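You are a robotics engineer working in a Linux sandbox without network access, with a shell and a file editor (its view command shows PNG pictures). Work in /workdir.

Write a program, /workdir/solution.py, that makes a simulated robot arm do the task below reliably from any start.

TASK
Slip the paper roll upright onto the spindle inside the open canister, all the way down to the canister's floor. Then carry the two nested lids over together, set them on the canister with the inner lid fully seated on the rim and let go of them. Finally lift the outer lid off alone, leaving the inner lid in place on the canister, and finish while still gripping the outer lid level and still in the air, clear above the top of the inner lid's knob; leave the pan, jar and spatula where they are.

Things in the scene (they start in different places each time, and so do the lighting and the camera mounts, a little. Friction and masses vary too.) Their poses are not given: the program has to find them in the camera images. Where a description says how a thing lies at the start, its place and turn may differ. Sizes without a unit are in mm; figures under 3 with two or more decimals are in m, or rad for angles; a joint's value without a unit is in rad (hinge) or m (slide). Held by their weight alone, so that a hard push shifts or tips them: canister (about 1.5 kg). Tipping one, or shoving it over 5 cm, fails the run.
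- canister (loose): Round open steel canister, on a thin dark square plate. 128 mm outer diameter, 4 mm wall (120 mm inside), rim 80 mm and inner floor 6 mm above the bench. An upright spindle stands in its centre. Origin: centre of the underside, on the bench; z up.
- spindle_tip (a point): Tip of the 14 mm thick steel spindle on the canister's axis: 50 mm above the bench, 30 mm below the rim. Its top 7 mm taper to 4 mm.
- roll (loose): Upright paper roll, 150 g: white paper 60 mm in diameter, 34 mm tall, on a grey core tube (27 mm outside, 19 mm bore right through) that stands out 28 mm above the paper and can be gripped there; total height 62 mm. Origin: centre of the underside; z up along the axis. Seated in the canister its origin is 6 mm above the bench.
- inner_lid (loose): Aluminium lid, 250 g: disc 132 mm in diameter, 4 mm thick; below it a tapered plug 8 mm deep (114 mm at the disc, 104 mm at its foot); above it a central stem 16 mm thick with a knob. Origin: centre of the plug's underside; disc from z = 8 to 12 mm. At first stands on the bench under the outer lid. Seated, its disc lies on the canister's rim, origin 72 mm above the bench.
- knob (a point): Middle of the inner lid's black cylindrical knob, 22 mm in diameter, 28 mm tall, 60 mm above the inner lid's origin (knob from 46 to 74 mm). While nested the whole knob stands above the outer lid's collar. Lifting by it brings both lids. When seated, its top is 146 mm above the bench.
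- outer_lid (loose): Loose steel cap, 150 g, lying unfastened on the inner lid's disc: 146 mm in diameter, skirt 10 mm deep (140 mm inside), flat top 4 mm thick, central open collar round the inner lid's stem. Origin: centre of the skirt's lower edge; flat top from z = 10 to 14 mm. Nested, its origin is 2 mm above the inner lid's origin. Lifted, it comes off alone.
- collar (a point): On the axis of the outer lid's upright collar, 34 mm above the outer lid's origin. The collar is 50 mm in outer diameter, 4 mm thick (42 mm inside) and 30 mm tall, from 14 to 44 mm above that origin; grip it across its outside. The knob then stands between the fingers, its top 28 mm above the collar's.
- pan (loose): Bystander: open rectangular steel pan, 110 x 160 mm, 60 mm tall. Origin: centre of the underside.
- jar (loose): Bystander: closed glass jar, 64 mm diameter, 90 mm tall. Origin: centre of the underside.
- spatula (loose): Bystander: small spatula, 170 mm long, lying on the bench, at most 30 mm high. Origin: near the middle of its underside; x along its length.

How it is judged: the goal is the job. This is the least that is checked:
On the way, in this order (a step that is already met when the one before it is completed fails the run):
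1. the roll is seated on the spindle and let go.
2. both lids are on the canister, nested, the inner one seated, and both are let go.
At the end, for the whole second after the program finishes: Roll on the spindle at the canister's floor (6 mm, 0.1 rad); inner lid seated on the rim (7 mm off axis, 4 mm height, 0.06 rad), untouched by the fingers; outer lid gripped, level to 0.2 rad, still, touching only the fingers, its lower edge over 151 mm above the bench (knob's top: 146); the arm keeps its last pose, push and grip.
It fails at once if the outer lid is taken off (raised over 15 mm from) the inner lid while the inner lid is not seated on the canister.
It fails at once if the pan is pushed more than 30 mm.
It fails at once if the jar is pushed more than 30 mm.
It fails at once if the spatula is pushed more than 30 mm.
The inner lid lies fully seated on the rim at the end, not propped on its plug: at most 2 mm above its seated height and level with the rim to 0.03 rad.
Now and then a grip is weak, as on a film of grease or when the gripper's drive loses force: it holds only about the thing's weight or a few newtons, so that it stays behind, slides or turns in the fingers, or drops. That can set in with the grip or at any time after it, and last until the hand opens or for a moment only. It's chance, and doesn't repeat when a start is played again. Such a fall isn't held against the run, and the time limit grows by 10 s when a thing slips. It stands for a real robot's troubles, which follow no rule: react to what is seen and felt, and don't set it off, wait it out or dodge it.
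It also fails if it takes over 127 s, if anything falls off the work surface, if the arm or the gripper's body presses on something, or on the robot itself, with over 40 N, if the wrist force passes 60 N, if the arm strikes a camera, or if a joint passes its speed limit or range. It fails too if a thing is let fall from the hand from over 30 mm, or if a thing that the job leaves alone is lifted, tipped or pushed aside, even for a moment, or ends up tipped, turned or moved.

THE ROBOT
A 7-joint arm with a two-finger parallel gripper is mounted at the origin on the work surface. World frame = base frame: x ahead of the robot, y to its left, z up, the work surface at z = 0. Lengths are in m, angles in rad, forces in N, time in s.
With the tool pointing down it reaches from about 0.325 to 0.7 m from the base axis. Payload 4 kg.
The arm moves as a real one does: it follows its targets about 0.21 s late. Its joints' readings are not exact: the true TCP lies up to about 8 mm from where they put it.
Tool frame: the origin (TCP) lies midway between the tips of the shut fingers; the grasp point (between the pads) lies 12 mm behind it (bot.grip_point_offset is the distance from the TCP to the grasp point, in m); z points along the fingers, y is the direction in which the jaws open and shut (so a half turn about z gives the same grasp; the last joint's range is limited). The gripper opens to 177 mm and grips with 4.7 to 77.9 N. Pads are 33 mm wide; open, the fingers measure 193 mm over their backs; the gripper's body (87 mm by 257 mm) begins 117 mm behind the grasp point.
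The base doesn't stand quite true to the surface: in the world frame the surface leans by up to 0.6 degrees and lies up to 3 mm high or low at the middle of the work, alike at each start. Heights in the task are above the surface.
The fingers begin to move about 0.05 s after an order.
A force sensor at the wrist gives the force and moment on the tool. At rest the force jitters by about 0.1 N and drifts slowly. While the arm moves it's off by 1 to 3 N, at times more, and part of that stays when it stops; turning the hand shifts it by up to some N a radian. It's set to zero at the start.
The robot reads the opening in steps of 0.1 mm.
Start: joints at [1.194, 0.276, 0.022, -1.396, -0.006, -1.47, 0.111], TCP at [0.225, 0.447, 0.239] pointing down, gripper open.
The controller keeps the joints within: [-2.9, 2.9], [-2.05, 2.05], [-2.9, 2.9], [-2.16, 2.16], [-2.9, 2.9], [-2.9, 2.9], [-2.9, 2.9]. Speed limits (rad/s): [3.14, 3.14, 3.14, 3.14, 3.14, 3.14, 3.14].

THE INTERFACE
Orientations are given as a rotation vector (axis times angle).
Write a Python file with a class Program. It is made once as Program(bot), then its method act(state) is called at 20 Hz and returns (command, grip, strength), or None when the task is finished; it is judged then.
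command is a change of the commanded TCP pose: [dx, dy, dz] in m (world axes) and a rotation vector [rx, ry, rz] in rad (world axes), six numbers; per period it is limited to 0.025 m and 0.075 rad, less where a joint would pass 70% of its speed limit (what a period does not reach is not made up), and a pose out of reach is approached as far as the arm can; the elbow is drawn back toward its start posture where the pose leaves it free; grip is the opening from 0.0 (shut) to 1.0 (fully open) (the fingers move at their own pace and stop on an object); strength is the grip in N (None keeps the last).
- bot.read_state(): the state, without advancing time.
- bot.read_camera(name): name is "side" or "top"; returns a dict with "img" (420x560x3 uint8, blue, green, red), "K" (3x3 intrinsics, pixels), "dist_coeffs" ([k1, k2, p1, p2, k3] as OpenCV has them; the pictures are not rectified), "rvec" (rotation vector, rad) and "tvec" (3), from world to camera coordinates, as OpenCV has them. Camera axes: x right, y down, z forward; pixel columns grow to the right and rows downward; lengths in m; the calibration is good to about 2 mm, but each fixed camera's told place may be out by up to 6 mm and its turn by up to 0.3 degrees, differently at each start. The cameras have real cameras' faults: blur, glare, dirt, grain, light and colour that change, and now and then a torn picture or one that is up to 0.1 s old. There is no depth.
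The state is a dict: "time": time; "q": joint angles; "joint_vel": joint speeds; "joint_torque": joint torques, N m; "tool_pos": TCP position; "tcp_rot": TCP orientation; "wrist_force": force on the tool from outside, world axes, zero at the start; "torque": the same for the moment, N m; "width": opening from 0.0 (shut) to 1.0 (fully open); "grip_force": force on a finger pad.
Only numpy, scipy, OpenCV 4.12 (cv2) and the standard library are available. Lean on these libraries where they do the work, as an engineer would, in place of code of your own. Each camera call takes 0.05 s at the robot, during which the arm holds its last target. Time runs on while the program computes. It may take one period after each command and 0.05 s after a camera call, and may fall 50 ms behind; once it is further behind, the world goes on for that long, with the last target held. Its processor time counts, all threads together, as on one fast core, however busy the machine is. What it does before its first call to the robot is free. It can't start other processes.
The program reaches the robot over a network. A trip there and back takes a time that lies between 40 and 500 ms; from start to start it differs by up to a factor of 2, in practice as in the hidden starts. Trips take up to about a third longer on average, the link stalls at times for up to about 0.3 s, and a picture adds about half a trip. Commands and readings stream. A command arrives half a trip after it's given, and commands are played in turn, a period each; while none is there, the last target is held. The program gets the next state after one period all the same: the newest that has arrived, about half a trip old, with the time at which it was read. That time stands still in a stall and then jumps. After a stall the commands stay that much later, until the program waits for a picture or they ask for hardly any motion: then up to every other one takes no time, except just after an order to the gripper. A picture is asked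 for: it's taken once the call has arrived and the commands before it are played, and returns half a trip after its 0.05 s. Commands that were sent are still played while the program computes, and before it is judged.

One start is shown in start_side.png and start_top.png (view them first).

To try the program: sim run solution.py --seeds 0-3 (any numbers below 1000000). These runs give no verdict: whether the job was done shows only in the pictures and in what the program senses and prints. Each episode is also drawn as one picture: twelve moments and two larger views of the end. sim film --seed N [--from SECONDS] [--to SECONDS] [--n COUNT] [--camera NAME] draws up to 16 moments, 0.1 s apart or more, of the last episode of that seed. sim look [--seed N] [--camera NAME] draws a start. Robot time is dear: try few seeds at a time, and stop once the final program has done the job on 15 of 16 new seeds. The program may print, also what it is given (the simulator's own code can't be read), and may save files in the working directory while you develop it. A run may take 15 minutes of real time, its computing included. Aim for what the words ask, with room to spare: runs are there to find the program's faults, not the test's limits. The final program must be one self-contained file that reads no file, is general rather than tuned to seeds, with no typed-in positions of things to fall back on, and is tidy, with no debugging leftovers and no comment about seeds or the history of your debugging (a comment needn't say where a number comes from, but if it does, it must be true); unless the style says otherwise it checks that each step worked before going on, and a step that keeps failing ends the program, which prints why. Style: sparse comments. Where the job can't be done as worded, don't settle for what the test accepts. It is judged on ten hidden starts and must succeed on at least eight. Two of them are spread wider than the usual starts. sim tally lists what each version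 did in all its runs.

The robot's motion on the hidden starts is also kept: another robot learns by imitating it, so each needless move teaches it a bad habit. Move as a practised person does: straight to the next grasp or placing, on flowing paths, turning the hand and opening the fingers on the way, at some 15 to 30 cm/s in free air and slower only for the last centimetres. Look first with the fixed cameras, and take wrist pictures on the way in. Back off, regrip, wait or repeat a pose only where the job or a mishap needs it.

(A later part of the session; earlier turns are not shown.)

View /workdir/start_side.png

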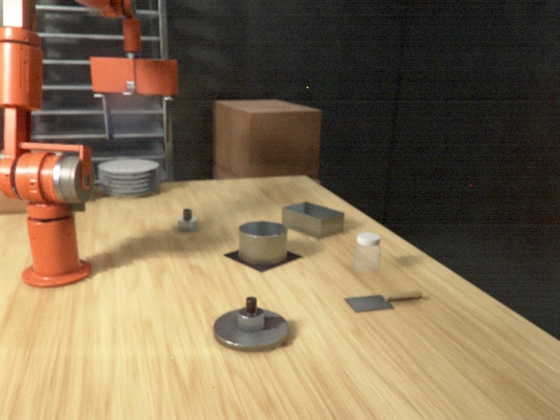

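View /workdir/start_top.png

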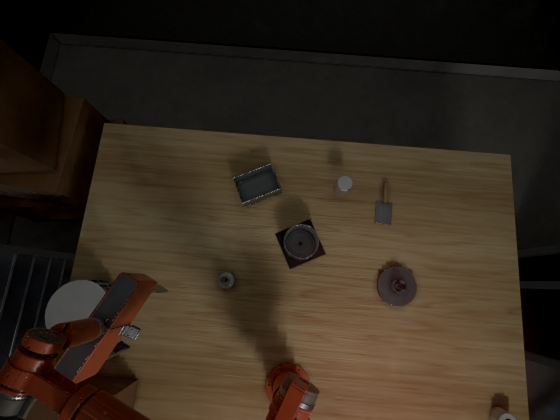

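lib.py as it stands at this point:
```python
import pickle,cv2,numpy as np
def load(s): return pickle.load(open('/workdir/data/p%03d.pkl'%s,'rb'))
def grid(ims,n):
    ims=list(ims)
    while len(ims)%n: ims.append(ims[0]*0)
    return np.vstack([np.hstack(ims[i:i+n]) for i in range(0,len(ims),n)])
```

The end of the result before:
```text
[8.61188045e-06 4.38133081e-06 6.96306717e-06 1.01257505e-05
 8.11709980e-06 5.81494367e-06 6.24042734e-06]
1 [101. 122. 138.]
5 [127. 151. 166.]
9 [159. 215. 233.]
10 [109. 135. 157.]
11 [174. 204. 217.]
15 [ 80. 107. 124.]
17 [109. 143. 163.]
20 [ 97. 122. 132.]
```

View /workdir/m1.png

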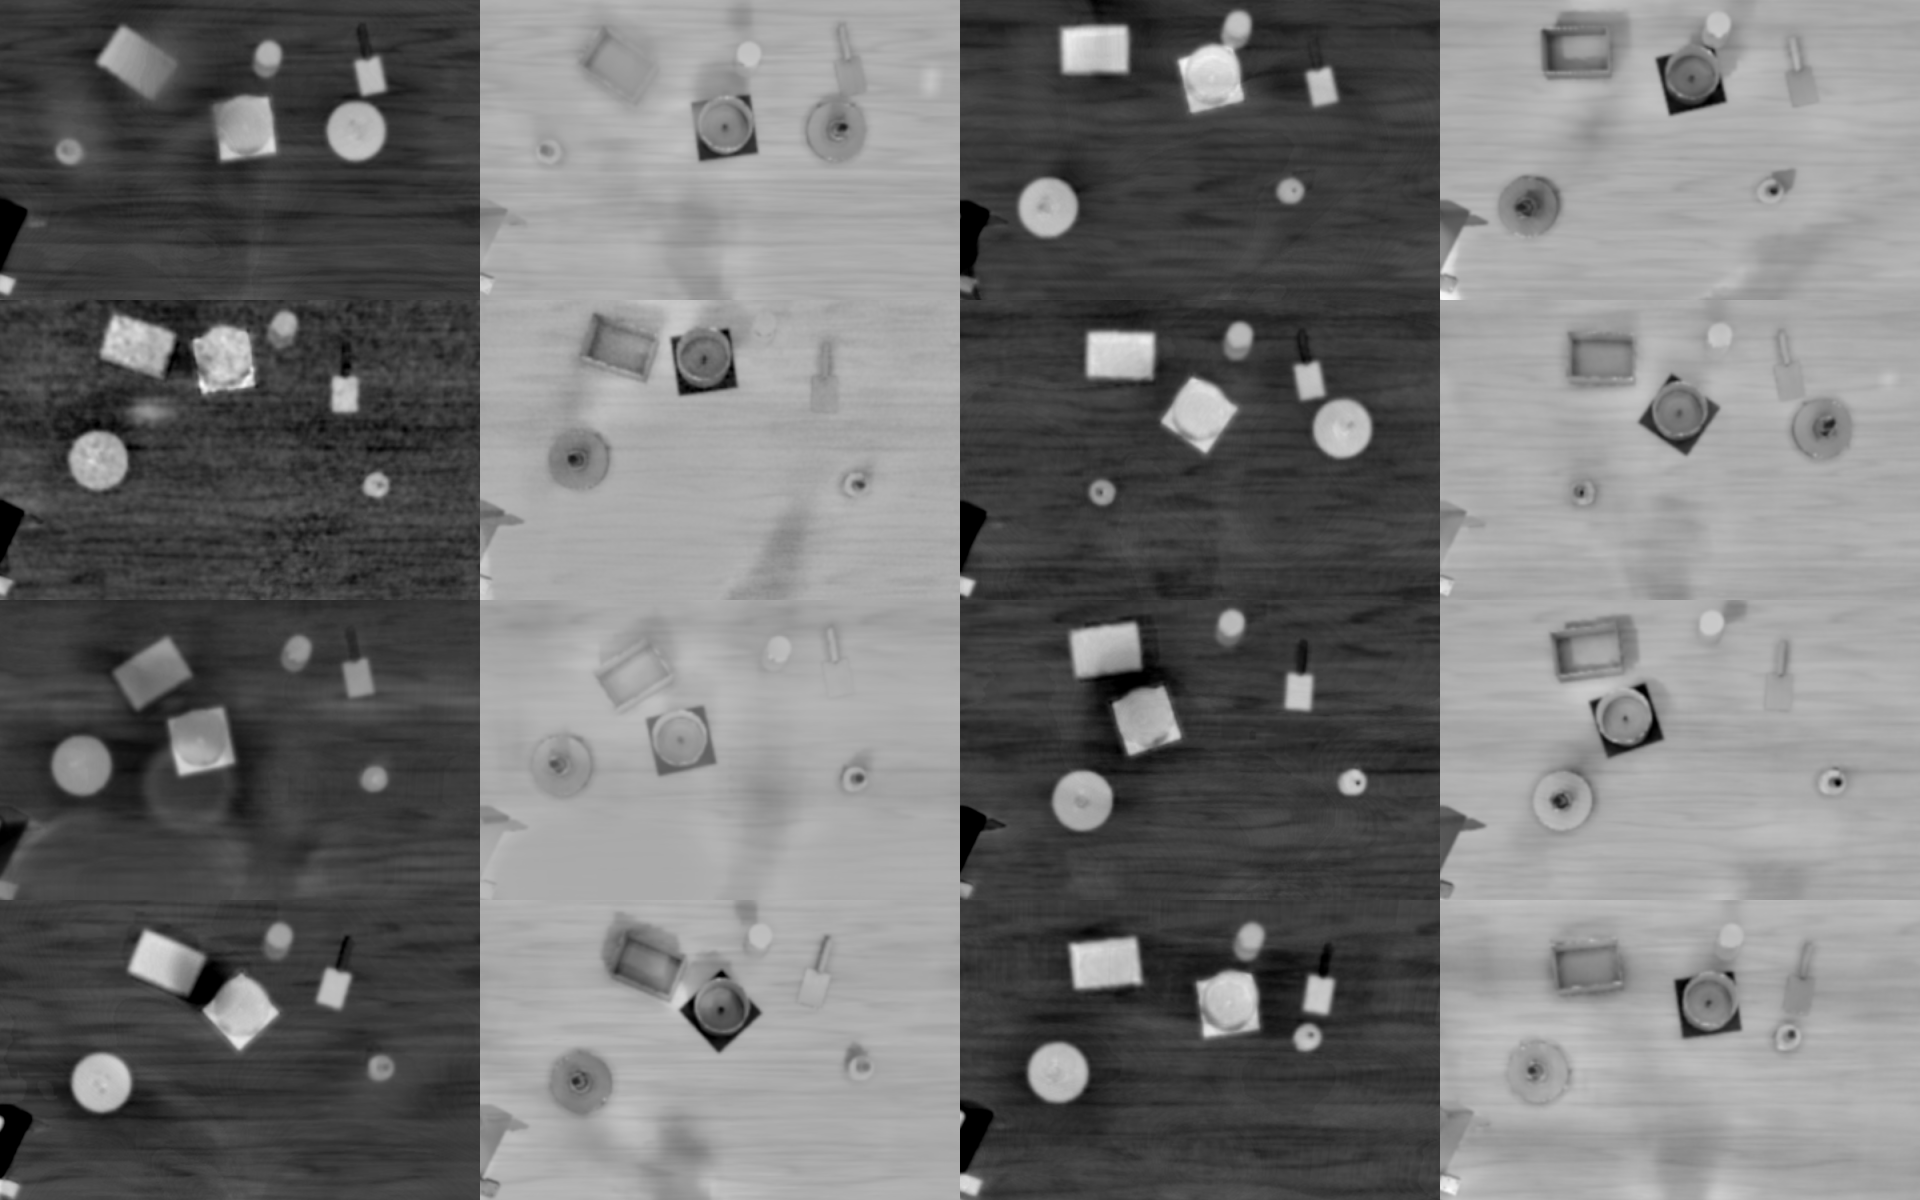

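```bash
cd /workdir; cat > vis.py <<'E'
import cv2
import numpy as np
from scipy.optimize import minimize
from scipy.spatial.transform import Rotation

cv2.setNumThreads(1)
UP = np.array([0.0, 0.0, 1.0])

# Shapes are stacks of upright cylinders: (radius, bottom, top).
ROLL = [(0.030, 0.0, 0.034), (0.0135, 0.034, 0.062)]
LIDS = [(0.073, 0.002, 0.016), (0.025, 0.016, 0.046), (0.011, 0.046, 0.074)]
CANISTER = [(0.064, 0.003, 0.080)]
PLATE_HALF = 0.074
CELL = 0.003


class Picture:
    def __init__(self, shot):
        self.shot = shot
        self.rot = cv2.Rodrigues(np.asarray(shot["rvec"], float))[0]
        self.eye = -self.rot.T @ shot["tvec"]
        img = cv2.GaussianBlur(shot["img"].astype(np.float32), (0, 0), 0.7)
        log = np.log(img + 0.15 * np.percentile(img[::4, ::4], 80) + 2)
        self.light = (log[..., 1] + log[..., 2]) / 2
        self.blue = log[..., 0] - self.light
        both = np.dstack([self.light, 2.5 * self.blue])
        self.slope = np.dstack([cv2.Sobel(both, -1, 1, 0, scale=1 / 8), cv2.Sobel(both, -1, 0, 1, scale=1 / 8)])

    def project(self, points):
        c = points @ self.rot.T + self.shot["tvec"]
        x, y = c[..., 0] / c[..., 2], c[..., 1] / c[..., 2]
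        k1, k2, p1, p2, k3 = self.shot["dist_coeffs"]
        r2 = x * x + y * y
        radial = 1 + r2 * (k1 + r2 * (k2 + r2 * k3))
        u = x * radial + 2 * p1 * x * y + p2 * (r2 + 2 * x * x)
        v = y * radial + 2 * p2 * x * y + p1 * (r2 + 2 * y * y)
        K = self.shot["K"]
        return np.stack([K[0, 0] * u + K[0, 2], K[1, 1] * v + K[1, 2]], -1).astype(np.float32)

    def sample(self, layer, points):
        return cv2.remap(layer, self.project(points), None, cv2.INTER_CUBIC, borderMode=cv2.BORDER_REPLICATE)

    def across(self, point):
        """Level unit vector at right angles to the line of sight."""
        side = np.cross(point - self.eye, UP)
        return side / np.linalg.norm(side)

    def hidden(self, points, solids):
        ray = self.eye - points
        out = np.zeros(len(points), bool)
        for origin, shape in solids:
            for radius, low, high in shape:
                t0 = np.maximum((origin[2] + low - points[:, 2]) / ray[:, 2], 0)
                t1 = (origin[2] + high - 3e-4 - points[:, 2]) / ray[:, 2]
                off, run = points[:, :2] - origin[:2], ray[:, :2]
                t = np.clip(-(off * run).sum(1) / (run * run).sum(1), t0, t1)
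                out |= (t1 > t0) & (np.linalg.norm(off + t[:, None] * run, axis=1) < radius - 3e-4)
        return out

    def outline(self, origin, shape, turn=None, others=()):
        """Visible edge points of a shape, with their image normals scaled by the length they stand for."""
        curves = []
        for radius, low, high in shape:
            a = np.linspace(0, 2 * np.pi, int(radius / 0.0006))
            ring = radius * np.c_[np.cos(a), np.sin(a), 0 * a]
            curves += [ring + low * UP, ring + high * UP]
            rise = np.linspace(low, high, int((high - low) / 0.003) + 2)[:, None] * UP
            curves += [rise + s * radius * self.across(origin) for s in (-1, 1)]
        if turn is not None:
            edge = np.linspace([PLATE_HALF, -PLATE_HALF, 0.002], [PLATE_HALF, PLATE_HALF, 0.002], 36)
            curves += [Rotation.from_rotvec((turn + k * np.pi / 2) * UP).apply(edge) for k in range(4)]
        a = origin + np.vstack([c[:-1] for c in curves])
        b = origin + np.vstack([c[1:] for c in curves])
        keep = ~self.hidden((a + b) / 2, [(origin, shape), *others])
        step = self.project(b[keep]) - self.project(a[keep])
        return (a + b)[keep] / 2, step[:, ::-1] * [1, -1]

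    def edge_score(self, points, normals, shifts):
        g = self.sample(self.slope, points + shifts[:, None])
        length = np.linalg.norm(normals, axis=1) + 1e-9
        nx, ny = (normals / length[:, None]).T.astype(np.float32)
        cross = np.hypot(g[..., 0] * nx + g[..., 2] * ny, g[..., 1] * nx + g[..., 3] * ny)
        along = np.hypot(g[..., 0] * ny - g[..., 2] * nx, g[..., 1] * ny - g[..., 3] * nx)
        return (np.sqrt(cross + 0.01) - np.sqrt(along + 0.01)) @ length / length.sum()

    def fit(self, origin, shape, axes, reach, turn=None, others=()):
        """Slide a shape along two axes until its outline lies on the picture's edges."""
        points, normals = self.outline(origin, shape, turn, others)
        if len(points) < 20:
            return origin, 0.0
        best = np.zeros(3)
        for span, step in ((reach, 0.0015), ((0.0016, 0.0016), 0.0004)):
            u, v = np.meshgrid(*[np.arange(-s, s + 1e-6, step) for s in span])
            shifts = best + np.c_[u.ravel(), v.ravel()] @ np.array(axes)
            score = self.edge_score(points, normals, shifts)
            best = shifts[score.argmax()]
        return origin + best, float(score.max())


def disc(radius, size):
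    a = np.arange(-round(size / CELL), round(size / CELL) + 1) * CELL
    return np.clip((radius - np.hypot(a, a[:, None])) / CELL + 0.5, 0, 1).astype(np.float32)


def mean_over(layer, mask):
    return cv2.filter2D(layer, -1, mask / mask.sum(), borderType=cv2.BORDER_REPLICATE)


def likeness(layer, template):
    pad = len(template) // 2
    return cv2.matchTemplate(np.pad(layer, pad, mode="edge"), template, cv2.TM_CCOEFF_NORMED)


class Plan:
    """The top picture, resampled on level planes over the arm's reach."""

    def __init__(self, picture):
        self.pic = picture
        x, y = np.meshgrid(np.arange(0.0, 0.8, CELL), np.arange(-0.7, 0.7, CELL), indexing="ij")
        self.grid = np.dstack([x, y, 0 * x])
        radius = np.hypot(x, y)
        self.reachable = (radius > 0.25) & (radius < 0.76) & (x > 0.08)

    def light(self, z):
        return self.pic.sample(self.pic.light, self.grid + z * UP)

    def blue(self, z):
        return self.pic.sample(self.pic.blue, self.grid + z * UP)

    def peak(self, score, taken):
        free = self.reachable.copy()
        for origin, radius in taken:
            free &= np.linalg.norm(self.grid - origin, axis=2) > radius
        at = np.unravel_index(np.argmax(score * free), score.shape)
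        self.dbg = score*free
        return self.grid[at], float(score[at]), at

    def canister(self):
        light, blue = self.light(0.0), self.blue(0.0)
        hole = disc(0.070, 0.114)
        a = (np.arange(len(hole)) - len(hole) // 2) * CELL
        turns = np.arange(0, np.pi / 2, np.pi / 18)
        scores = []
        for turn in turns:
            c, s = np.cos(turn), np.sin(turn)
            far = np.maximum(abs(c * a[:, None] + s * a), abs(c * a - s * a[:, None]))
            square = np.clip((PLATE_HALF - far) / CELL + 0.5, 0, 1).astype(np.float32)
            scores.append(likeness(blue - 0.5 * light, square - 0.4 * hole))
        scores = np.array(scores)
        origin, score, at = self.peak(scores.max(0) * self.dark_core(0.0, 0.060, 0.082, 1), [])
        return origin, turns[scores[:, at[0], at[1]].argmax()], score

    def dark_core(self, *a):
        return 1

    def spot(self, z, radius, ring_z, inner, outer):
        dark = mean_over(self.light(z), disc(radius, radius))
        ring = mean_over(self.light(ring_z), disc(outer, outer) - disc(inner, outer))
        return ring - dark

    def lids(self, taken):
        shape = likeness(self.blue(0.014), disc(0.073, 0.087))
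        knob = self.spot(0.065, 0.012, 0.016, 0.035, 0.065)
        return self.peak(shape * np.clip(0.6 + 2 * knob, 0, 1), taken)[:2]

    def roll(self, taken):
        shape = likeness(self.blue(0.028), disc(0.030, 0.042))
        core = self.spot(0.056, 0.011, 0.034, 0.018, 0.028)
        return self.peak(shape * np.clip(0.2 + 4 * core, 0, 1), taken)[:2]
E
cat > t1.py <<'E'
from lib import *
from vis import *
import time,sys
XY=np.eye(3)[:2]
def second(P,o,r):
    return (P.dbg*(np.linalg.norm(P.grid-o,axis=2)>r)).max()
ims=[];ims2=[]
def draw(pic,o,sh,turn=None,others=()):
    p,n=pic.outline(o,sh,turn,others); uv=pic.project(p); c=np.round(pic.project(o+.035*UP)).astype(int)
    im=pic.shot['img'][c[1]-40:c[1]+40,c[0]-40:c[0]+40]; im=np.clip(im*(230/np.percentile(im,99)),0,255).astype('u1')
    im=cv2.resize(im,None,fx=4,fy=4,interpolation=cv2.INTER_CUBIC)
    for q in uv[::2]: cv2.circle(im,tuple(np.round((q-c+40+.5)*4-.5).astype(int).tolist()),1,(0,0,255),-1)
    return im
for s in range(22):
  d=load(s); R=[]
  for k in (0,2):
    t=time.process_time()
    top=Picture(d[k][1]); side=Picture(d[k+1][1]); P=Plan(top)
    c,turn,sc=P.canister(); c2=second(P,c,.05)
    l,sl=P.lids([(c,.12)]); l2=second(P,l,.05)
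    r,sr=P.roll([(c,.085),(l,.09)]); r2=second(P,r,.03)
    t1=time.process_time()-t
    c,_=top.fit(c,CANISTER,XY,(.009,.009),turn)
    ts=turn+np.linspace(-.12,.12,9)
    turn=ts[np.argmax([top.edge_score(*top.outline(c,CANISTER,a),np.zeros((1,3)))[0] for a in ts])]
    c,ec=top.fit(c,CANISTER,XY,(.003,.003),turn)
    l,el=top.fit(l,LIDS,XY,(.006,.006)); r,er=top.fit(r,ROLL,XY,(.006,.006))
    objs=[(c,CANISTER),(l,LIDS),(r,ROLL)]; o=[];row=[draw(top,c,CANISTER,turn),draw(top,l,LIDS),draw(top,r,ROLL)]
    for i,(p,sh) in enumerate(objs):
        ax=side.across(p); oth=objs[:i]+objs[i+1:]
        q,e=side.fit(p,sh,[ax,UP],(.021,.018),turn if i==0 else None,oth)
        o+=[(q-p)@ax*1e3,(q-p)[2]*1e3,e*100]; row.append(draw(side,q,sh,turn if i==0 else None,oth))
    R.append(np.r_[c[:2],l[:2],r[:2]])
    print(s,'%.2f/%.2f %.2f/%.2f %.2f/%.2f'%(sc,c2,sl,l2,sr,r2),'e %.2f %.2f %.2f'%(ec,el,er),np.round(o,1).tolist(),'%.2f %.2f'%(t1,time.process_time()-t))
  print('     ',np.round(R[0],3),np.round((R[1]-R[0])*1e3,1))
  ims.append(np.hstack(row))
cv2.imwrite('m1.png',np.vstack(ims[:6]))
E
OMP_NUM_THREADS=1 python3 t1.py
```

View /workdir/m1.png

```text
0 0.92/0.70 0.98/0.69 0.94/0.64 e 0.33 0.26 0.24 [8.2, -8.6, 22.7, 7.1, -13.5, 17.8, 6.0, -6.0, 12.6] 0.28 0.44
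0 0.92/0.70 0.98/0.69 0.94/0.64 e 0.34 0.26 0.24 [8.2, -8.6, 22.7, 6.4, -13.5, 17.6, 6.0, -6.0, 12.6] 0.24 0.39
      [ 0.553  0.051  0.474 -0.199  0.494  0.348] [0.  0.  0.4 0.  0.  0. ]
1 0.89/0.71 0.97/0.52 0.87/0.61 e 0.29 0.23 0.18 [-1.9, -7.9, 25.5, 0.4, -12.8, 18.2, -4.1, -3.0, 13.0] 0.25 0.41
1 0.89/0.71 0.97/0.52 0.87/0.61 e 0.29 0.23 0.18 [-1.9, -7.9, 25.7, 0.4, -12.8, 18.4, -4.1, -3.0, 13.1] 0.23 0.36
      [ 0.53  -0.011  0.52  -0.286  0.469  0.418] [0.  0.  0.  0.  0.  0.4]
2 0.89/0.70 0.97/0.51 0.89/0.58 e 0.32 0.25 0.26 [2.3, 0.7, 25.5, 1.9, -2.6, 17.5, 1.9, 3.4, 13.2] 0.23 0.36
2 0.89/0.71 0.97/0.49 0.91/0.62 e 0.32 0.23 0.26 [2.6, 1.1, 25.3, 1.9, -2.2, 17.6, 2.3, 3.0, 13.2] 0.23 0.35
      [ 0.552  0.064  0.572 -0.236  0.478  0.277] [-0.7 -0.4 -0.4 -0.8  0.   0.8]
3 0.93/0.71 0.97/0.48 0.94/0.57 e 0.31 0.23 0.28 [1.9, -5.6, 23.7, 0.4, -7.1, 17.8, 3.0, -5.2, 13.9] 0.23 0.39
3 0.93/0.71 0.97/0.48 0.93/0.56 e 0.31 0.23 0.28 [2.3, -5.6, 23.6, 0.8, -7.1, 17.8, 3.4, -5.2, 13.9] 0.23 0.35
      [ 0.546  0.008  0.473 -0.363  0.52   0.197] [ 0.   0.   0.  -0.4  0.   0.4]
4 0.91/0.70 0.97/0.43 0.93/0.57 e 0.30 0.25 0.29 [4.9, -7.1, 21.6, 4.5, -13.5, 16.1, 0.4, -3.8, 14.2] 0.23 0.36
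4 0.91/0.70 0.97/0.44 0.93/0.57 e 0.30 0.25 0.29 [5.3, -7.1, 22.6, 4.1, -13.1, 16.6, 1.1, -4.5, 14.2] 0.23 0.36
      [ 0.654 -0.072  0.467 -0.36   0.606  0.286] [-0.4  0.   0.   0.   0.   0. ]
5 0.87/0.69 0.98/0.46 0.95/0.62 e 0.30 0.23 0.25 [-0.4, 1.9, 24.4, -7.1, 3.0, 14.8, -1.9, -3.4, 13.9] 0.23 0.37
5 0.87/0.69 0.98/0.46 0.95/0.61 e 0.30 0.23 0.25 [-0.7, 1.5, 24.1, -8.6, 2.6, 14.9, -1.5, -3.8, 13.9] 0.23 0.35
      [ 0.65  -0.027  0.333  0.378  0.373 -0.22 ] [0. 0. 0. 0. 0. 0.]
6 0.84/0.60 0.97/0.47 0.94/0.63 e 0.29 0.24 0.22 [-0.7, 1.5, 21.0, 0.8, 1.5, 14.8, 0.4, 0.8, 13.9] 0.23 0.37
6 0.85/0.61 0.97/0.46 0.94/0.62 e 0.29 0.24 0.22 [-1.5, 1.5, 20.8, 1.1, 1.1, 14.7, 0.4, 0.8, 13.8] 0.23 0.36
      [ 0.648 -0.053  0.575  0.147  0.526 -0.161] [ 0.4 -0.3 -0.4  0.4  0.   0. ]
7 0.91/0.73 0.97/0.53 0.92/0.60 e 0.31 0.21 0.27 [-6.4, -1.1, 20.6, -4.5, -6.7, 17.0, -5.6, 0.4, 12.9] 0.24 0.37
7 0.91/0.73 0.97/0.53 0.92/0.60 e 0.31 0.21 0.27 [-6.4, -1.1, 20.6, -4.5, -6.8, 17.1, -5.6, 0.0, 12.8] 0.24 0.37
      [ 0.652  0.049  0.522 -0.333  0.424  0.248] [ 0.   0.   0.  -0.4  0.   0. ]
8 0.89/0.73 0.97/0.54 0.92/0.58 e 0.44 0.30 0.29 [1.1, -4.9, 23.9, 1.5, -4.1, 16.7, 1.9, -8.6, 17.8] 0.24 0.34
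8 0.89/0.73 0.97/0.53 0.92/0.59 e 0.44 0.30 0.29 [0.8, -5.3, 23.6, 1.1, -4.5, 16.8, 1.9, -8.6, 17.6] 0.24 0.34
      [ 0.424  0.163  0.422  0.339  0.494 -0.245] [0. 0. 0. 0. 0. 0.]
9 0.91/0.69 0.96/0.46 0.94/0.61 e 0.30 0.20 0.21 [-10.5, -6.8, 23.8, -12.4, -1.9, 16.8, -8.6, -12.4, 18.3] 0.24 0.36
9 0.91/0.70 0.96/0.46 0.94/0.60 e 0.30 0.20 0.22 [-10.9, -6.4, 23.8, -12.0, -1.9, 16.9, -8.6, -12.0, 18.3] 0.23 0.36
      [ 0.694  0.041  0.448  0.351  0.388 -0.331] [ 0.  -0.4 -0.3  0.8 -0.1 -0.4]
10 0.90/0.73 0.94/0.57 0.94/0.61 e 0.29 0.24 0.23 [1.1, 2.3, 24.0, 2.6, -4.1, 17.0, 0.4, 3.0, 10.0] 0.23 0.36
10 0.90/0.73 0.94/0.57 0.94/0.61 e 0.30 0.24 0.23 [1.1, 2.2, 24.0, 2.6, -4.1, 16.8, 0.7, 4.1, 10.4] 0.23 0.35
      [ 0.564  0.002  0.528 -0.351  0.37   0.241] [ 0.   0.   0.   0.  -0.4  0.4]
11 0.89/0.71 0.97/0.44 0.93/0.49 e 0.26 0.19 0.22 [4.5, 3.4, 19.7, 1.5, 4.9, 12.6, 6.7, -1.9, 17.8] 0.23 0.36
11 0.91/0.67 0.95/0.42 0.94/0.47 e 0.26 0.18 0.21 [4.5, 3.8, 21.5, 1.9, 5.6, 14.9, 6.4, -1.9, 16.9] 0.23 0.35
      [ 0.498  0.098  0.436  0.394  0.402 -0.328] [ 0.   0.  -0.4  0.4  0.4  0. ]
12 0.91/0.70 0.98/0.48 0.93/0.63 e 0.36 0.24 0.27 [-4.5, -3.7, 26.9, 0.0, -11.6, 18.1, -5.3, -2.6, 15.3] 0.23 0.37
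12 0.91/0.70 0.98/0.49 0.93/0.60 e 0.36 0.24 0.27 [-4.1, -3.7, 27.3, 0.0, -11.6, 17.8, -4.9, -2.6, 15.6] 0.23 0.38
      [ 0.436  0.082  0.404 -0.379  0.57   0.206] [ 0.   0.   0.   0.  -0.4 -0.4]
13 0.86/0.70 0.96/0.42 0.93/0.60 e 0.27 0.23 0.22 [-4.1, -7.5, 23.5, -3.8, -10.9, 16.2, -4.9, -4.9, 12.9] 0.23 0.36
13 0.85/0.69 0.95/0.43 0.93/0.60 e 0.29 0.23 0.21 [-4.1, -7.5, 23.2, -3.7, -10.9, 16.4, -4.9, -4.9, 12.7] 0.22 0.34
      [ 0.648  0.042  0.534 -0.201  0.573  0.29 ] [0.4 0.  0.4 0.  0.  0.7]
14 0.90/0.70 0.97/0.48 0.92/0.47 e 0.32 0.24 0.27 [-1.5, -9.4, 23.3, -3.0, -6.0, 14.0, -1.5, -10.5, 16.2] 0.22 0.35
14 0.90/0.67 0.97/0.51 0.92/0.48 e 0.32 0.25 0.28 [-1.1, -9.0, 24.5, -3.8, -6.0, 14.9, -1.5, -10.1, 16.4] 0.22 0.34
      [ 0.507 -0.091  0.538  0.353  0.444 -0.213] [0.  0.  0.4 0.  0.  0. ]
15 0.90/0.64 0.97/0.55 0.92/0.50 e 0.33 0.25 0.27 [1.1, -4.9, 24.1, 0.4, -4.5, 15.7, 1.1, -9.8, 20.8] 0.23 0.37
15 0.90/0.64 0.97/0.55 0.92/0.49 e 0.33 0.25 0.27 [1.1, -4.9, 24.4, -0.4, -4.5, 15.8, 1.1, -9.7, 20.9] 0.23 0.35
      [ 0.55   0.134  0.351  0.291  0.394 -0.372] [0.  0.  0.  0.  0.  0.1]
16 0.88/0.61 0.95/0.47 0.92/0.72 e 0.31 0.23 0.24 [5.6, -1.9, 21.3, 6.4, -2.2, 14.6, 3.7, 1.5, 11.0] 0.23 0.35
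16 0.88/0.61 0.96/0.47 0.92/0.73 e 0.30 0.23 0.23 [5.6, -1.9, 21.3, 6.0, -2.3, 14.7, 4.5, 1.5, 10.8] 0.23 0.35
      [ 0.52  -0.119  0.504 -0.297  0.506  0.418] [-0.1  0.4  0.4  0.   0.   0.4]
17 0.87/0.70 0.98/0.44 0.92/0.56 e 0.31 0.24 0.17 [8.2, -2.6, 18.3, 6.0, -1.9, 14.7, 8.6, -8.3, 17.7] 0.22 0.34
17 0.88/0.71 0.98/0.45 0.92/0.54 e 0.32 0.23 0.17 [7.9, -2.6, 17.3, 6.4, -1.5, 15.4, 8.6, -7.9, 17.1] 0.23 0.35
      [ 0.572 -0.001  0.394  0.344  0.429 -0.341] [ 0.   0.  -0.4 -0.4  0.   0. ]
18 0.92/0.73 0.96/0.56 0.94/0.58 e 0.35 0.22 0.23 [-1.1, 0.4, 24.5, -4.9, 2.6, 14.4, -0.8, -3.7, 15.1] 0.23 0.35
18 0.93/0.73 0.95/0.56 0.94/0.58 e 0.35 0.21 0.23 [-1.1, 0.4, 24.3, -4.9, 2.2, 14.6, -0.8, -3.7, 15.0] 0.22 0.35
      [ 0.45  -0.05   0.441  0.302  0.476 -0.244] [ 0.  -0.4  0.   0.   0.   0. ]
19 0.88/0.66 0.97/0.47 0.94/0.55 e 0.31 0.24 0.26 [-2.2, -3.0, 22.5, -3.0, -0.7, 17.1, -0.7, -8.2, 17.8] 0.23 0.35
19 0.88/0.66 0.97/0.47 0.94/0.57 e 0.31 0.25 0.26 [-2.3, -3.0, 22.5, -3.0, -0.8, 16.9, -0.7, -8.2, 17.8] 0.22 0.34
      [ 0.625  0.057  0.532  0.312  0.492 -0.267] [0.  0.  0.  0.  0.  0.1]
20 0.91/0.73 0.97/0.56 0.91/0.62 e 0.32 0.23 0.26 [-3.4, -6.4, 26.7, -3.0, -3.0, 16.6, -2.6, -8.3, 16.9] 0.22 0.34
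20 0.90/0.72 0.97/0.57 0.91/0.63 e 0.32 0.23 0.26 [-3.4, -6.4, 26.7, -2.6, -3.0, 16.6, -2.6, -8.3, 16.8] 0.23 0.35
      [ 0.588 -0.069  0.419  0.353  0.504 -0.261] [ 0.   0.  -0.4  0.   0.   0. ]
21 0.90/0.68 0.98/0.49 0.93/0.56 e 0.33 0.25 0.23 [-4.9, -10.1, 25.5, -6.8, -7.5, 15.4, -4.1, -14.6, 15.2] 0.23 0.35
21 0.90/0.69 0.97/0.49 0.93/0.56 e 0.33 0.25 0.23 [-4.9, -10.1, 25.1, -6.4, -6.4, 15.8, -4.1, -15.0, 14.9] 0.23 0.35
      [ 0.468 -0.056  0.444  0.342  0.498 -0.263] [0. 0. 0. 0. 0. 0.]
```

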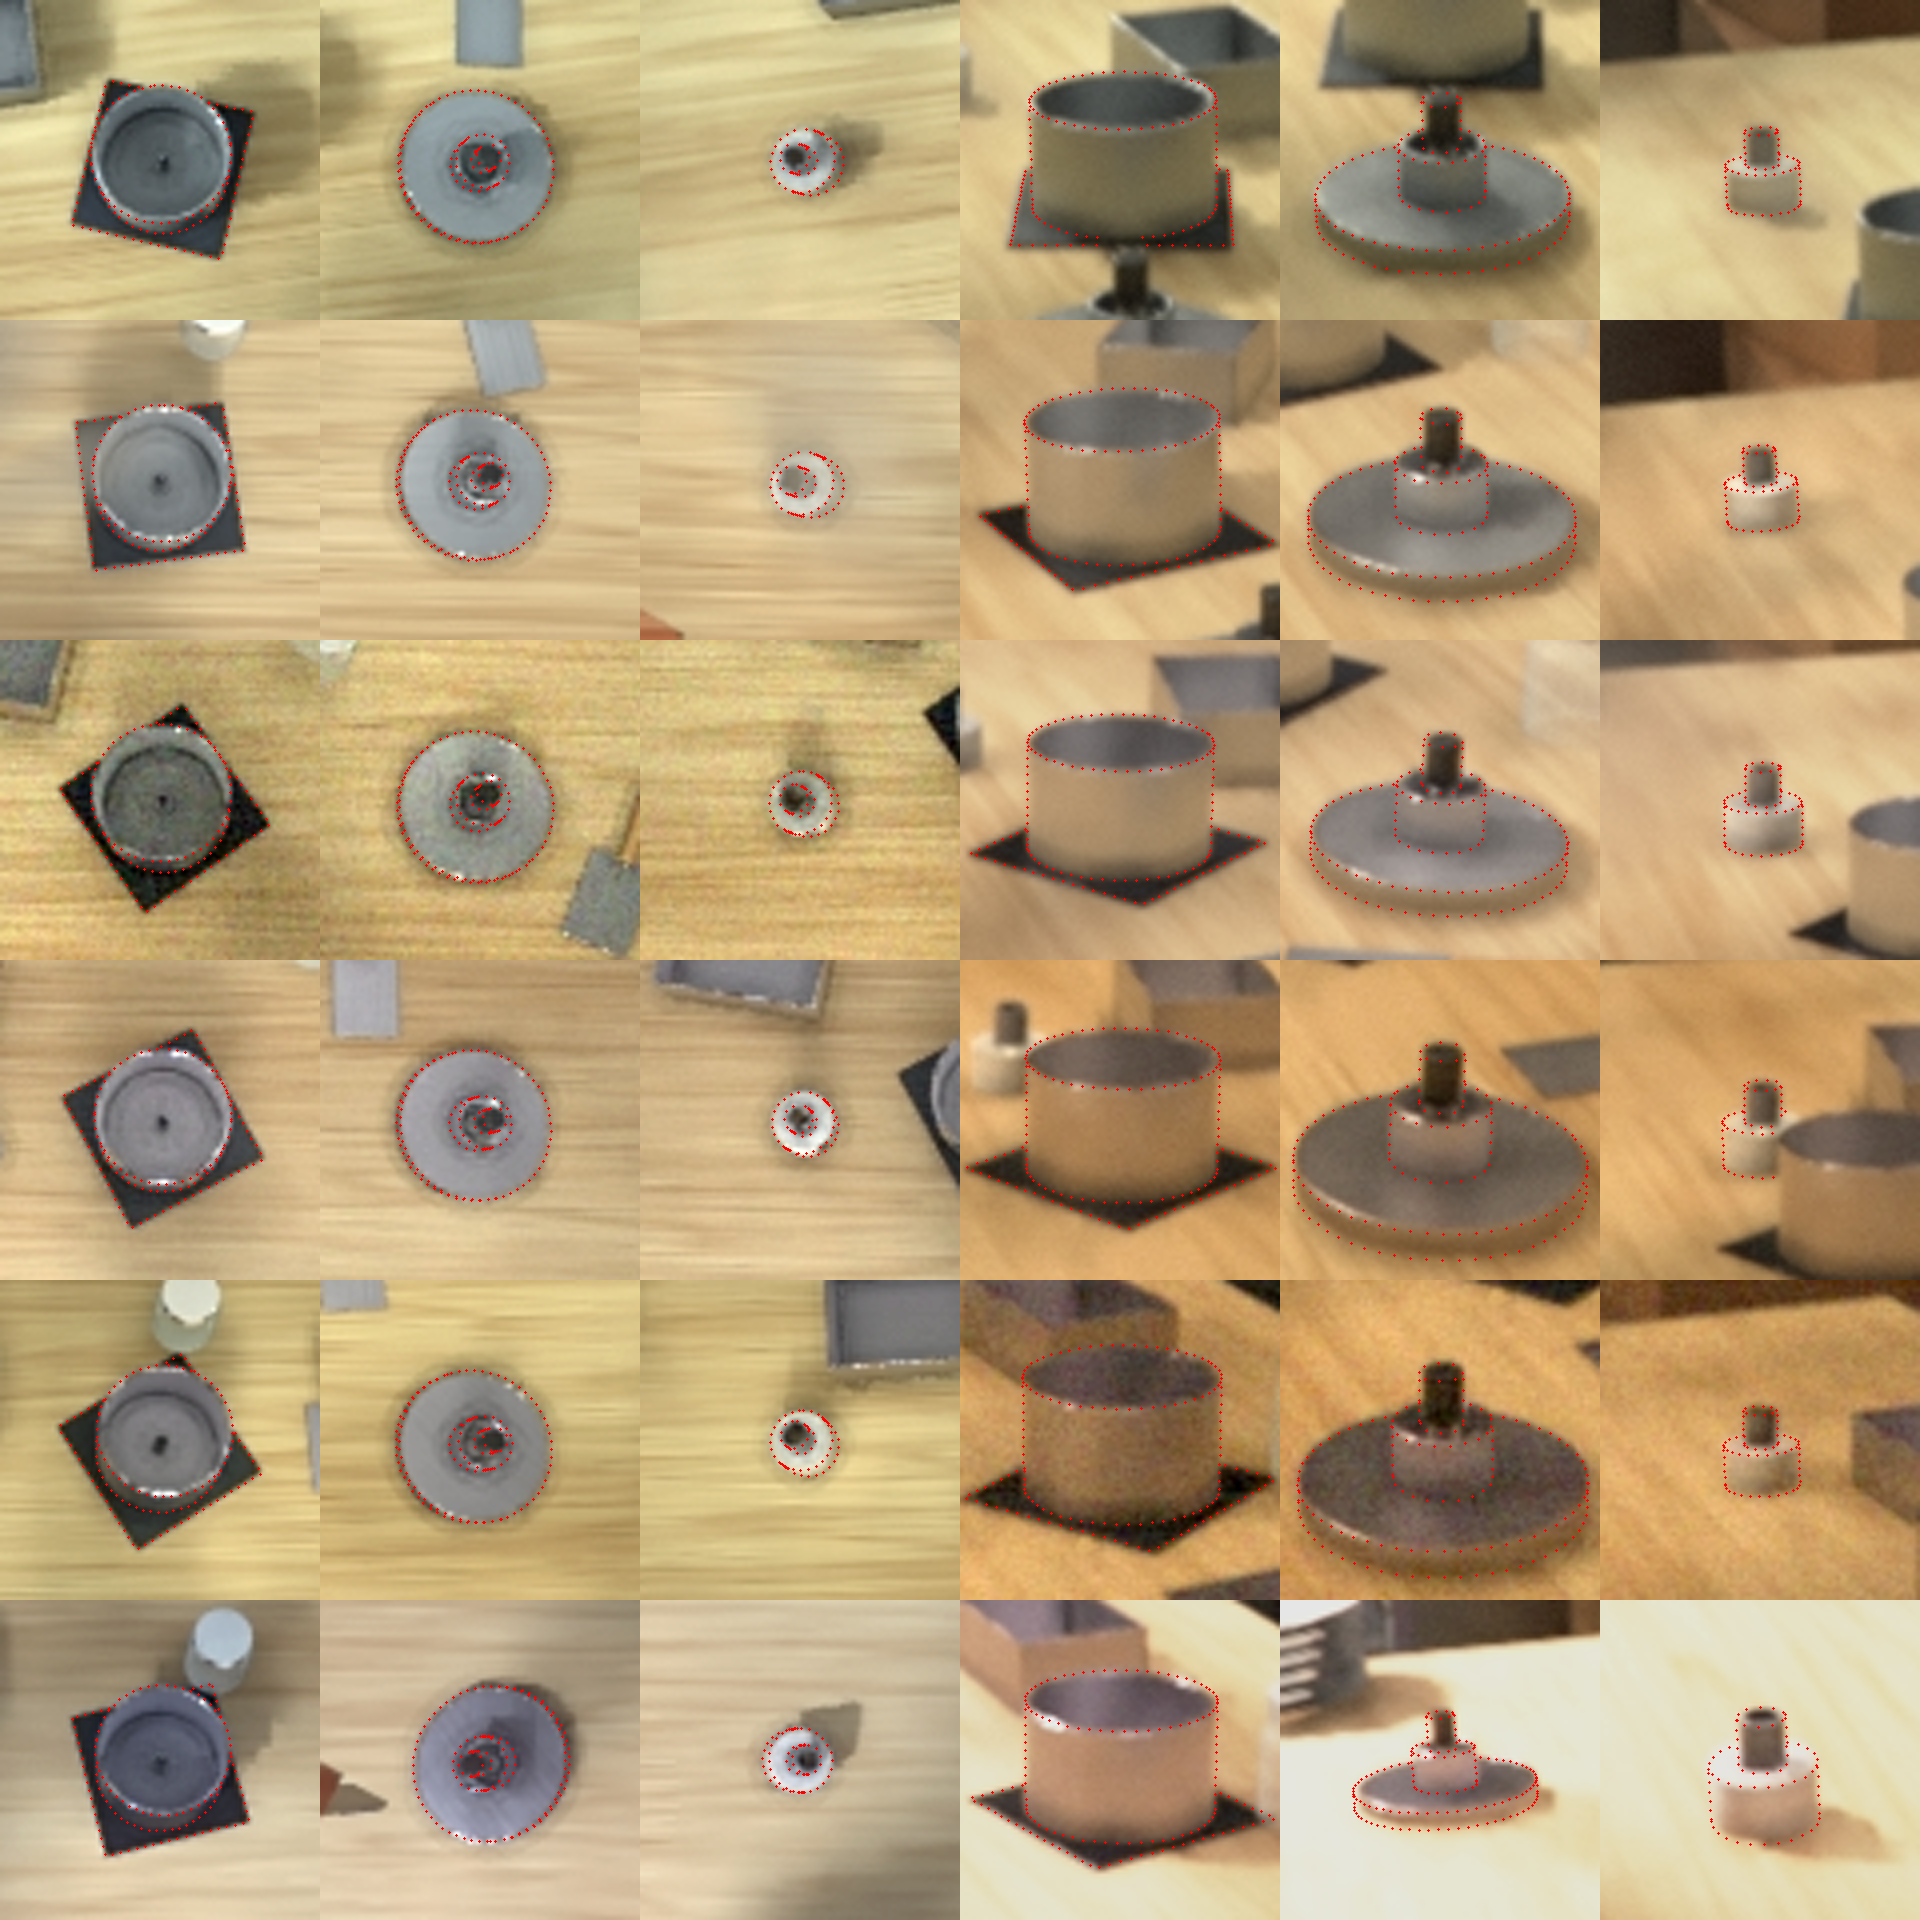

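```bash
cd /workdir; mkdir -p logs; cp vis.py exp1.py; cat >> exp1.py <<'E'

import pickle
XY=np.eye(3)[:2]
DT=.05
def path(points, radii, speed=0.28, accel=0.8, slow=0.06, end=0.0):
    points=[np.array(p,float) for p in points]
    dense=[points[0]]
    for a,b,c,r in zip(points,points[1:],points[2:],radii):
        a=dense[-1]
        p=b+(a-b)*min(1,r/(np.linalg.norm(a-b)+1e-9)); q=b+(c-b)*min(.5,r/(np.linalg.norm(c-b)+1e-9))
        t=np.linspace(0,1,20)[:,None]
        dense+=list((1-t)**2*p+2*t*(1-t)*b+t*t*q)
    dense=np.array(dense+[points[-1]])
    s=np.r_[0,np.cumsum(np.linalg.norm(np.diff(dense,axis=0),axis=1))]
    u=np.linspace(0,s[-1],max(int(s[-1]/.002),8)); ds=u[1]
    P=np.c_[tuple(np.interp(u,s,d) for d in dense.T)]
    k=np.linalg.norm(np.gradient(np.gradient(P,ds,axis=0),ds,axis=0),axis=1)
    v=np.minimum(speed,np.sqrt(1.2/(k+1e-6))); v=np.minimum(v,slow+4*(u[-1]-u)); v[0]=0; v[-1]=end
    for i in range(1,len(v)): v[i]=min(v[i],np.sqrt(v[i-1]**2+2*accel*ds))
    for i in range(len(v)-2,-1,-1): v[i]=min(v[i],np.sqrt(v[i+1]**2+2*accel*ds))
    T=np.r_[0,np.cumsum(2*ds/(v[1:]+v[:-1]))]
    t=np.linspace(0,T[-1],int(np.ceil(T[-1]/DT))+1)[1:]
    return np.c_[tuple(np.interp(t,T,d) for d in P.T)]
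class Program:
    def __init__(s,bot):
        s.bot=bot; s.gen=s.run(); s.log=[]; s.pics=[]; s.tag=''; s.gap=.177; s.force=20
    def act(s,st):
        s.st=st
        c=next(s.gen,None)
        s.log.append((s.tag,s.cmd.copy(),s.gap,st))
        if c is None: pickle.dump((s.log,s.pics),open('/workdir/logs/e%.4f.pkl'%s.pics[0][1]['tvec'][0],'wb')); print('%.4f'%s.pics[0][1]['tvec'][0])
        return c
    def look(s,n):
        c=s.bot.read_camera(n); s.pics.append((s.tag,c,s.bot.read_state())); return Picture(c)
    def step(s,p,turn=np.zeros(3)):
        d=p-s.cmd; s.cmd=np.array(p); return np.r_[d,turn],s.gap/.177,s.force
    def go(s,pts,radii=(),turn=np.zeros(3),**k):
        P=path([s.cmd]+pts,radii,**k)
        for p in P: yield s.step(p,turn/len(P))
    def wait(s,n):
        for i in range(n): yield s.step(s.cmd)
    def touch(s,zmin,v=.01):
        f0=s.st['wrist_force'][2]
        while s.cmd[2]>zmin and s.st['wrist_force'][2]-f0<3: yield s.step(s.cmd-UP*v*DT)
        yield from s.wait(20)
    def run(s):
        s.cmd=s.st['tool_pos'].copy()
        top=s.look('top'); side=s.look('side'); P=Plan(top)
        c,turn,sc=P.canister(); l,sl=P.lids([(c,.12)]); r,sr=P.roll([(c,.085),(l,.09)])
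        c,_=top.fit(c,CANISTER,XY,(.009,.009),turn); l,el=top.fit(l,LIDS,XY,(.006,.006)); r,er=top.fit(r,ROLL,XY,(.006,.006))
        ax=side.across(c); cs,_=side.fit(c,CANISTER,[ax,UP],(.021,.018),turn)
        h=(cs-c)@ax*ax/2
        print(c,l,r,cs-c)
        R=Rotation.from_matrix(np.c_[np.cross(ax,-UP),ax,-UP])
        rv=(R*Rotation.from_rotvec(s.st['tcp_rot']).inv()).as_rotvec(); print(rv)
        s.gap=.07; s.tag='toroll'
        g=r+h+UP*.040
        yield from s.go([g+UP*.11,g],[.1],rv)
        yield from s.wait(10); s.look('side'); s.look('top')
        s.tag='close'; s.gap=0; yield from s.wait(25); s.look('side')
        s.tag='carry'; t=c+h+UP*.04
        yield from s.go([g+UP*.115,t+UP*.115,t+UP*.075],[.06,.04]); yield from s.wait(10)
        s.tag='hover'; p=s.look('side'); s.look('top')
        q,e=p.fit(s.cmd-UP*.04,ROLL[:1],[ax,UP],(.021,.018)); print(q-s.cmd+UP*.04,e)
        t=t-((q-cs)@ax)*ax
        s.tag='align'; yield from s.go([t+UP*.06]);yield from s.wait(10); s.look('side')
        s.tag='insert'; yield from s.touch(.02)
        s.tag='open'; s.gap=.05; yield from s.wait(15)
        s.tag='tolid'; g=l+h+UP*.052
        yield from s.go([np.r_[t[:2],.14],g+UP*.09,g],[.05,.05]); yield from s.wait(10);s.look('side')
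        s.tag='close2'; s.gap=0; s.force=30; yield from s.wait(25); s.look('side')
        s.tag='carry2'; t=t+UP*.012
        yield from s.go([g+UP*.115,t+UP*.115,t+UP*.09],[.06,.04]); yield from s.wait(10)
        s.tag='hover2'; s.look('side'); s.look('top')
        s.tag='seat'; yield from s.touch(.10)
        s.tag='open2'; s.gap=.075; yield from s.wait(15); s.look('side')
        s.tag='down'; yield from s.go([s.cmd-UP*.028]); yield from s.wait(5)
        s.tag='close3'; s.gap=0; yield from s.wait(25); s.look('side')
        s.tag='lift'; yield from s.go([s.cmd+UP*.1]); yield from s.wait(15); s.look('side')
E
sim run exp1.py --seeds 0-1; ls pics logs
```

```text
seed 0: ran (37.83 s, 0.34 s of it while the program computed)
  peaks (forces smoothed over 0.04 s; joint_speed as a share of its limit): {'wrist_N': 34.43, 'joint_speed': 0.18}
  printed:
    [ 0.5295 -0.0111  0.    ] [ 0.5205 -0.286   0.    ] [0.4691 0.4175 0.    ] [-0.00142114  0.00047997 -0.0079    ]
    [ 0.00136881 -0.00378578  0.1353056 ]
    [ 0.00284227 -0.00095993 -0.0041    ] 0.1007742283099211
    0.0296
seed 1: ran (36.27 s, 0.35 s of it while the program computed)
  peaks (forces smoothed over 0.04 s; joint_speed as a share of its limit): {'wrist_N': 28.57, 'joint_speed': 0.19}
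  printed:
    [0.5531 0.0508 0.    ] [ 0.474 -0.199  0.   ] [0.4935 0.3481 0.    ] [ 0.00789047 -0.00257497 -0.0086    ]
    [ 0.00138309 -0.00377702  0.14555648]
    [ 0.00465823 -0.00152016 -0.0068    ] 0.08090109452336207
    0.1000
seed 0 drawn, picture: /workdir/pics/film_24_0.png
seed 1 drawn, picture: /workdir/pics/film_24_1.png
2 run
logs:
e0.0296.pkl
e0.1000.pkl

pics:
film_24_0.png
film_24_1.png
look_1.png
look_10.png
look_11.png
look_12.png
look_13.png
look_14.png
look_15.png
look_16.png
look_2.png
look_3.png
look_4.png
look_5.png
look_6.png
look_7.png
look_8.png
look_9.png
```

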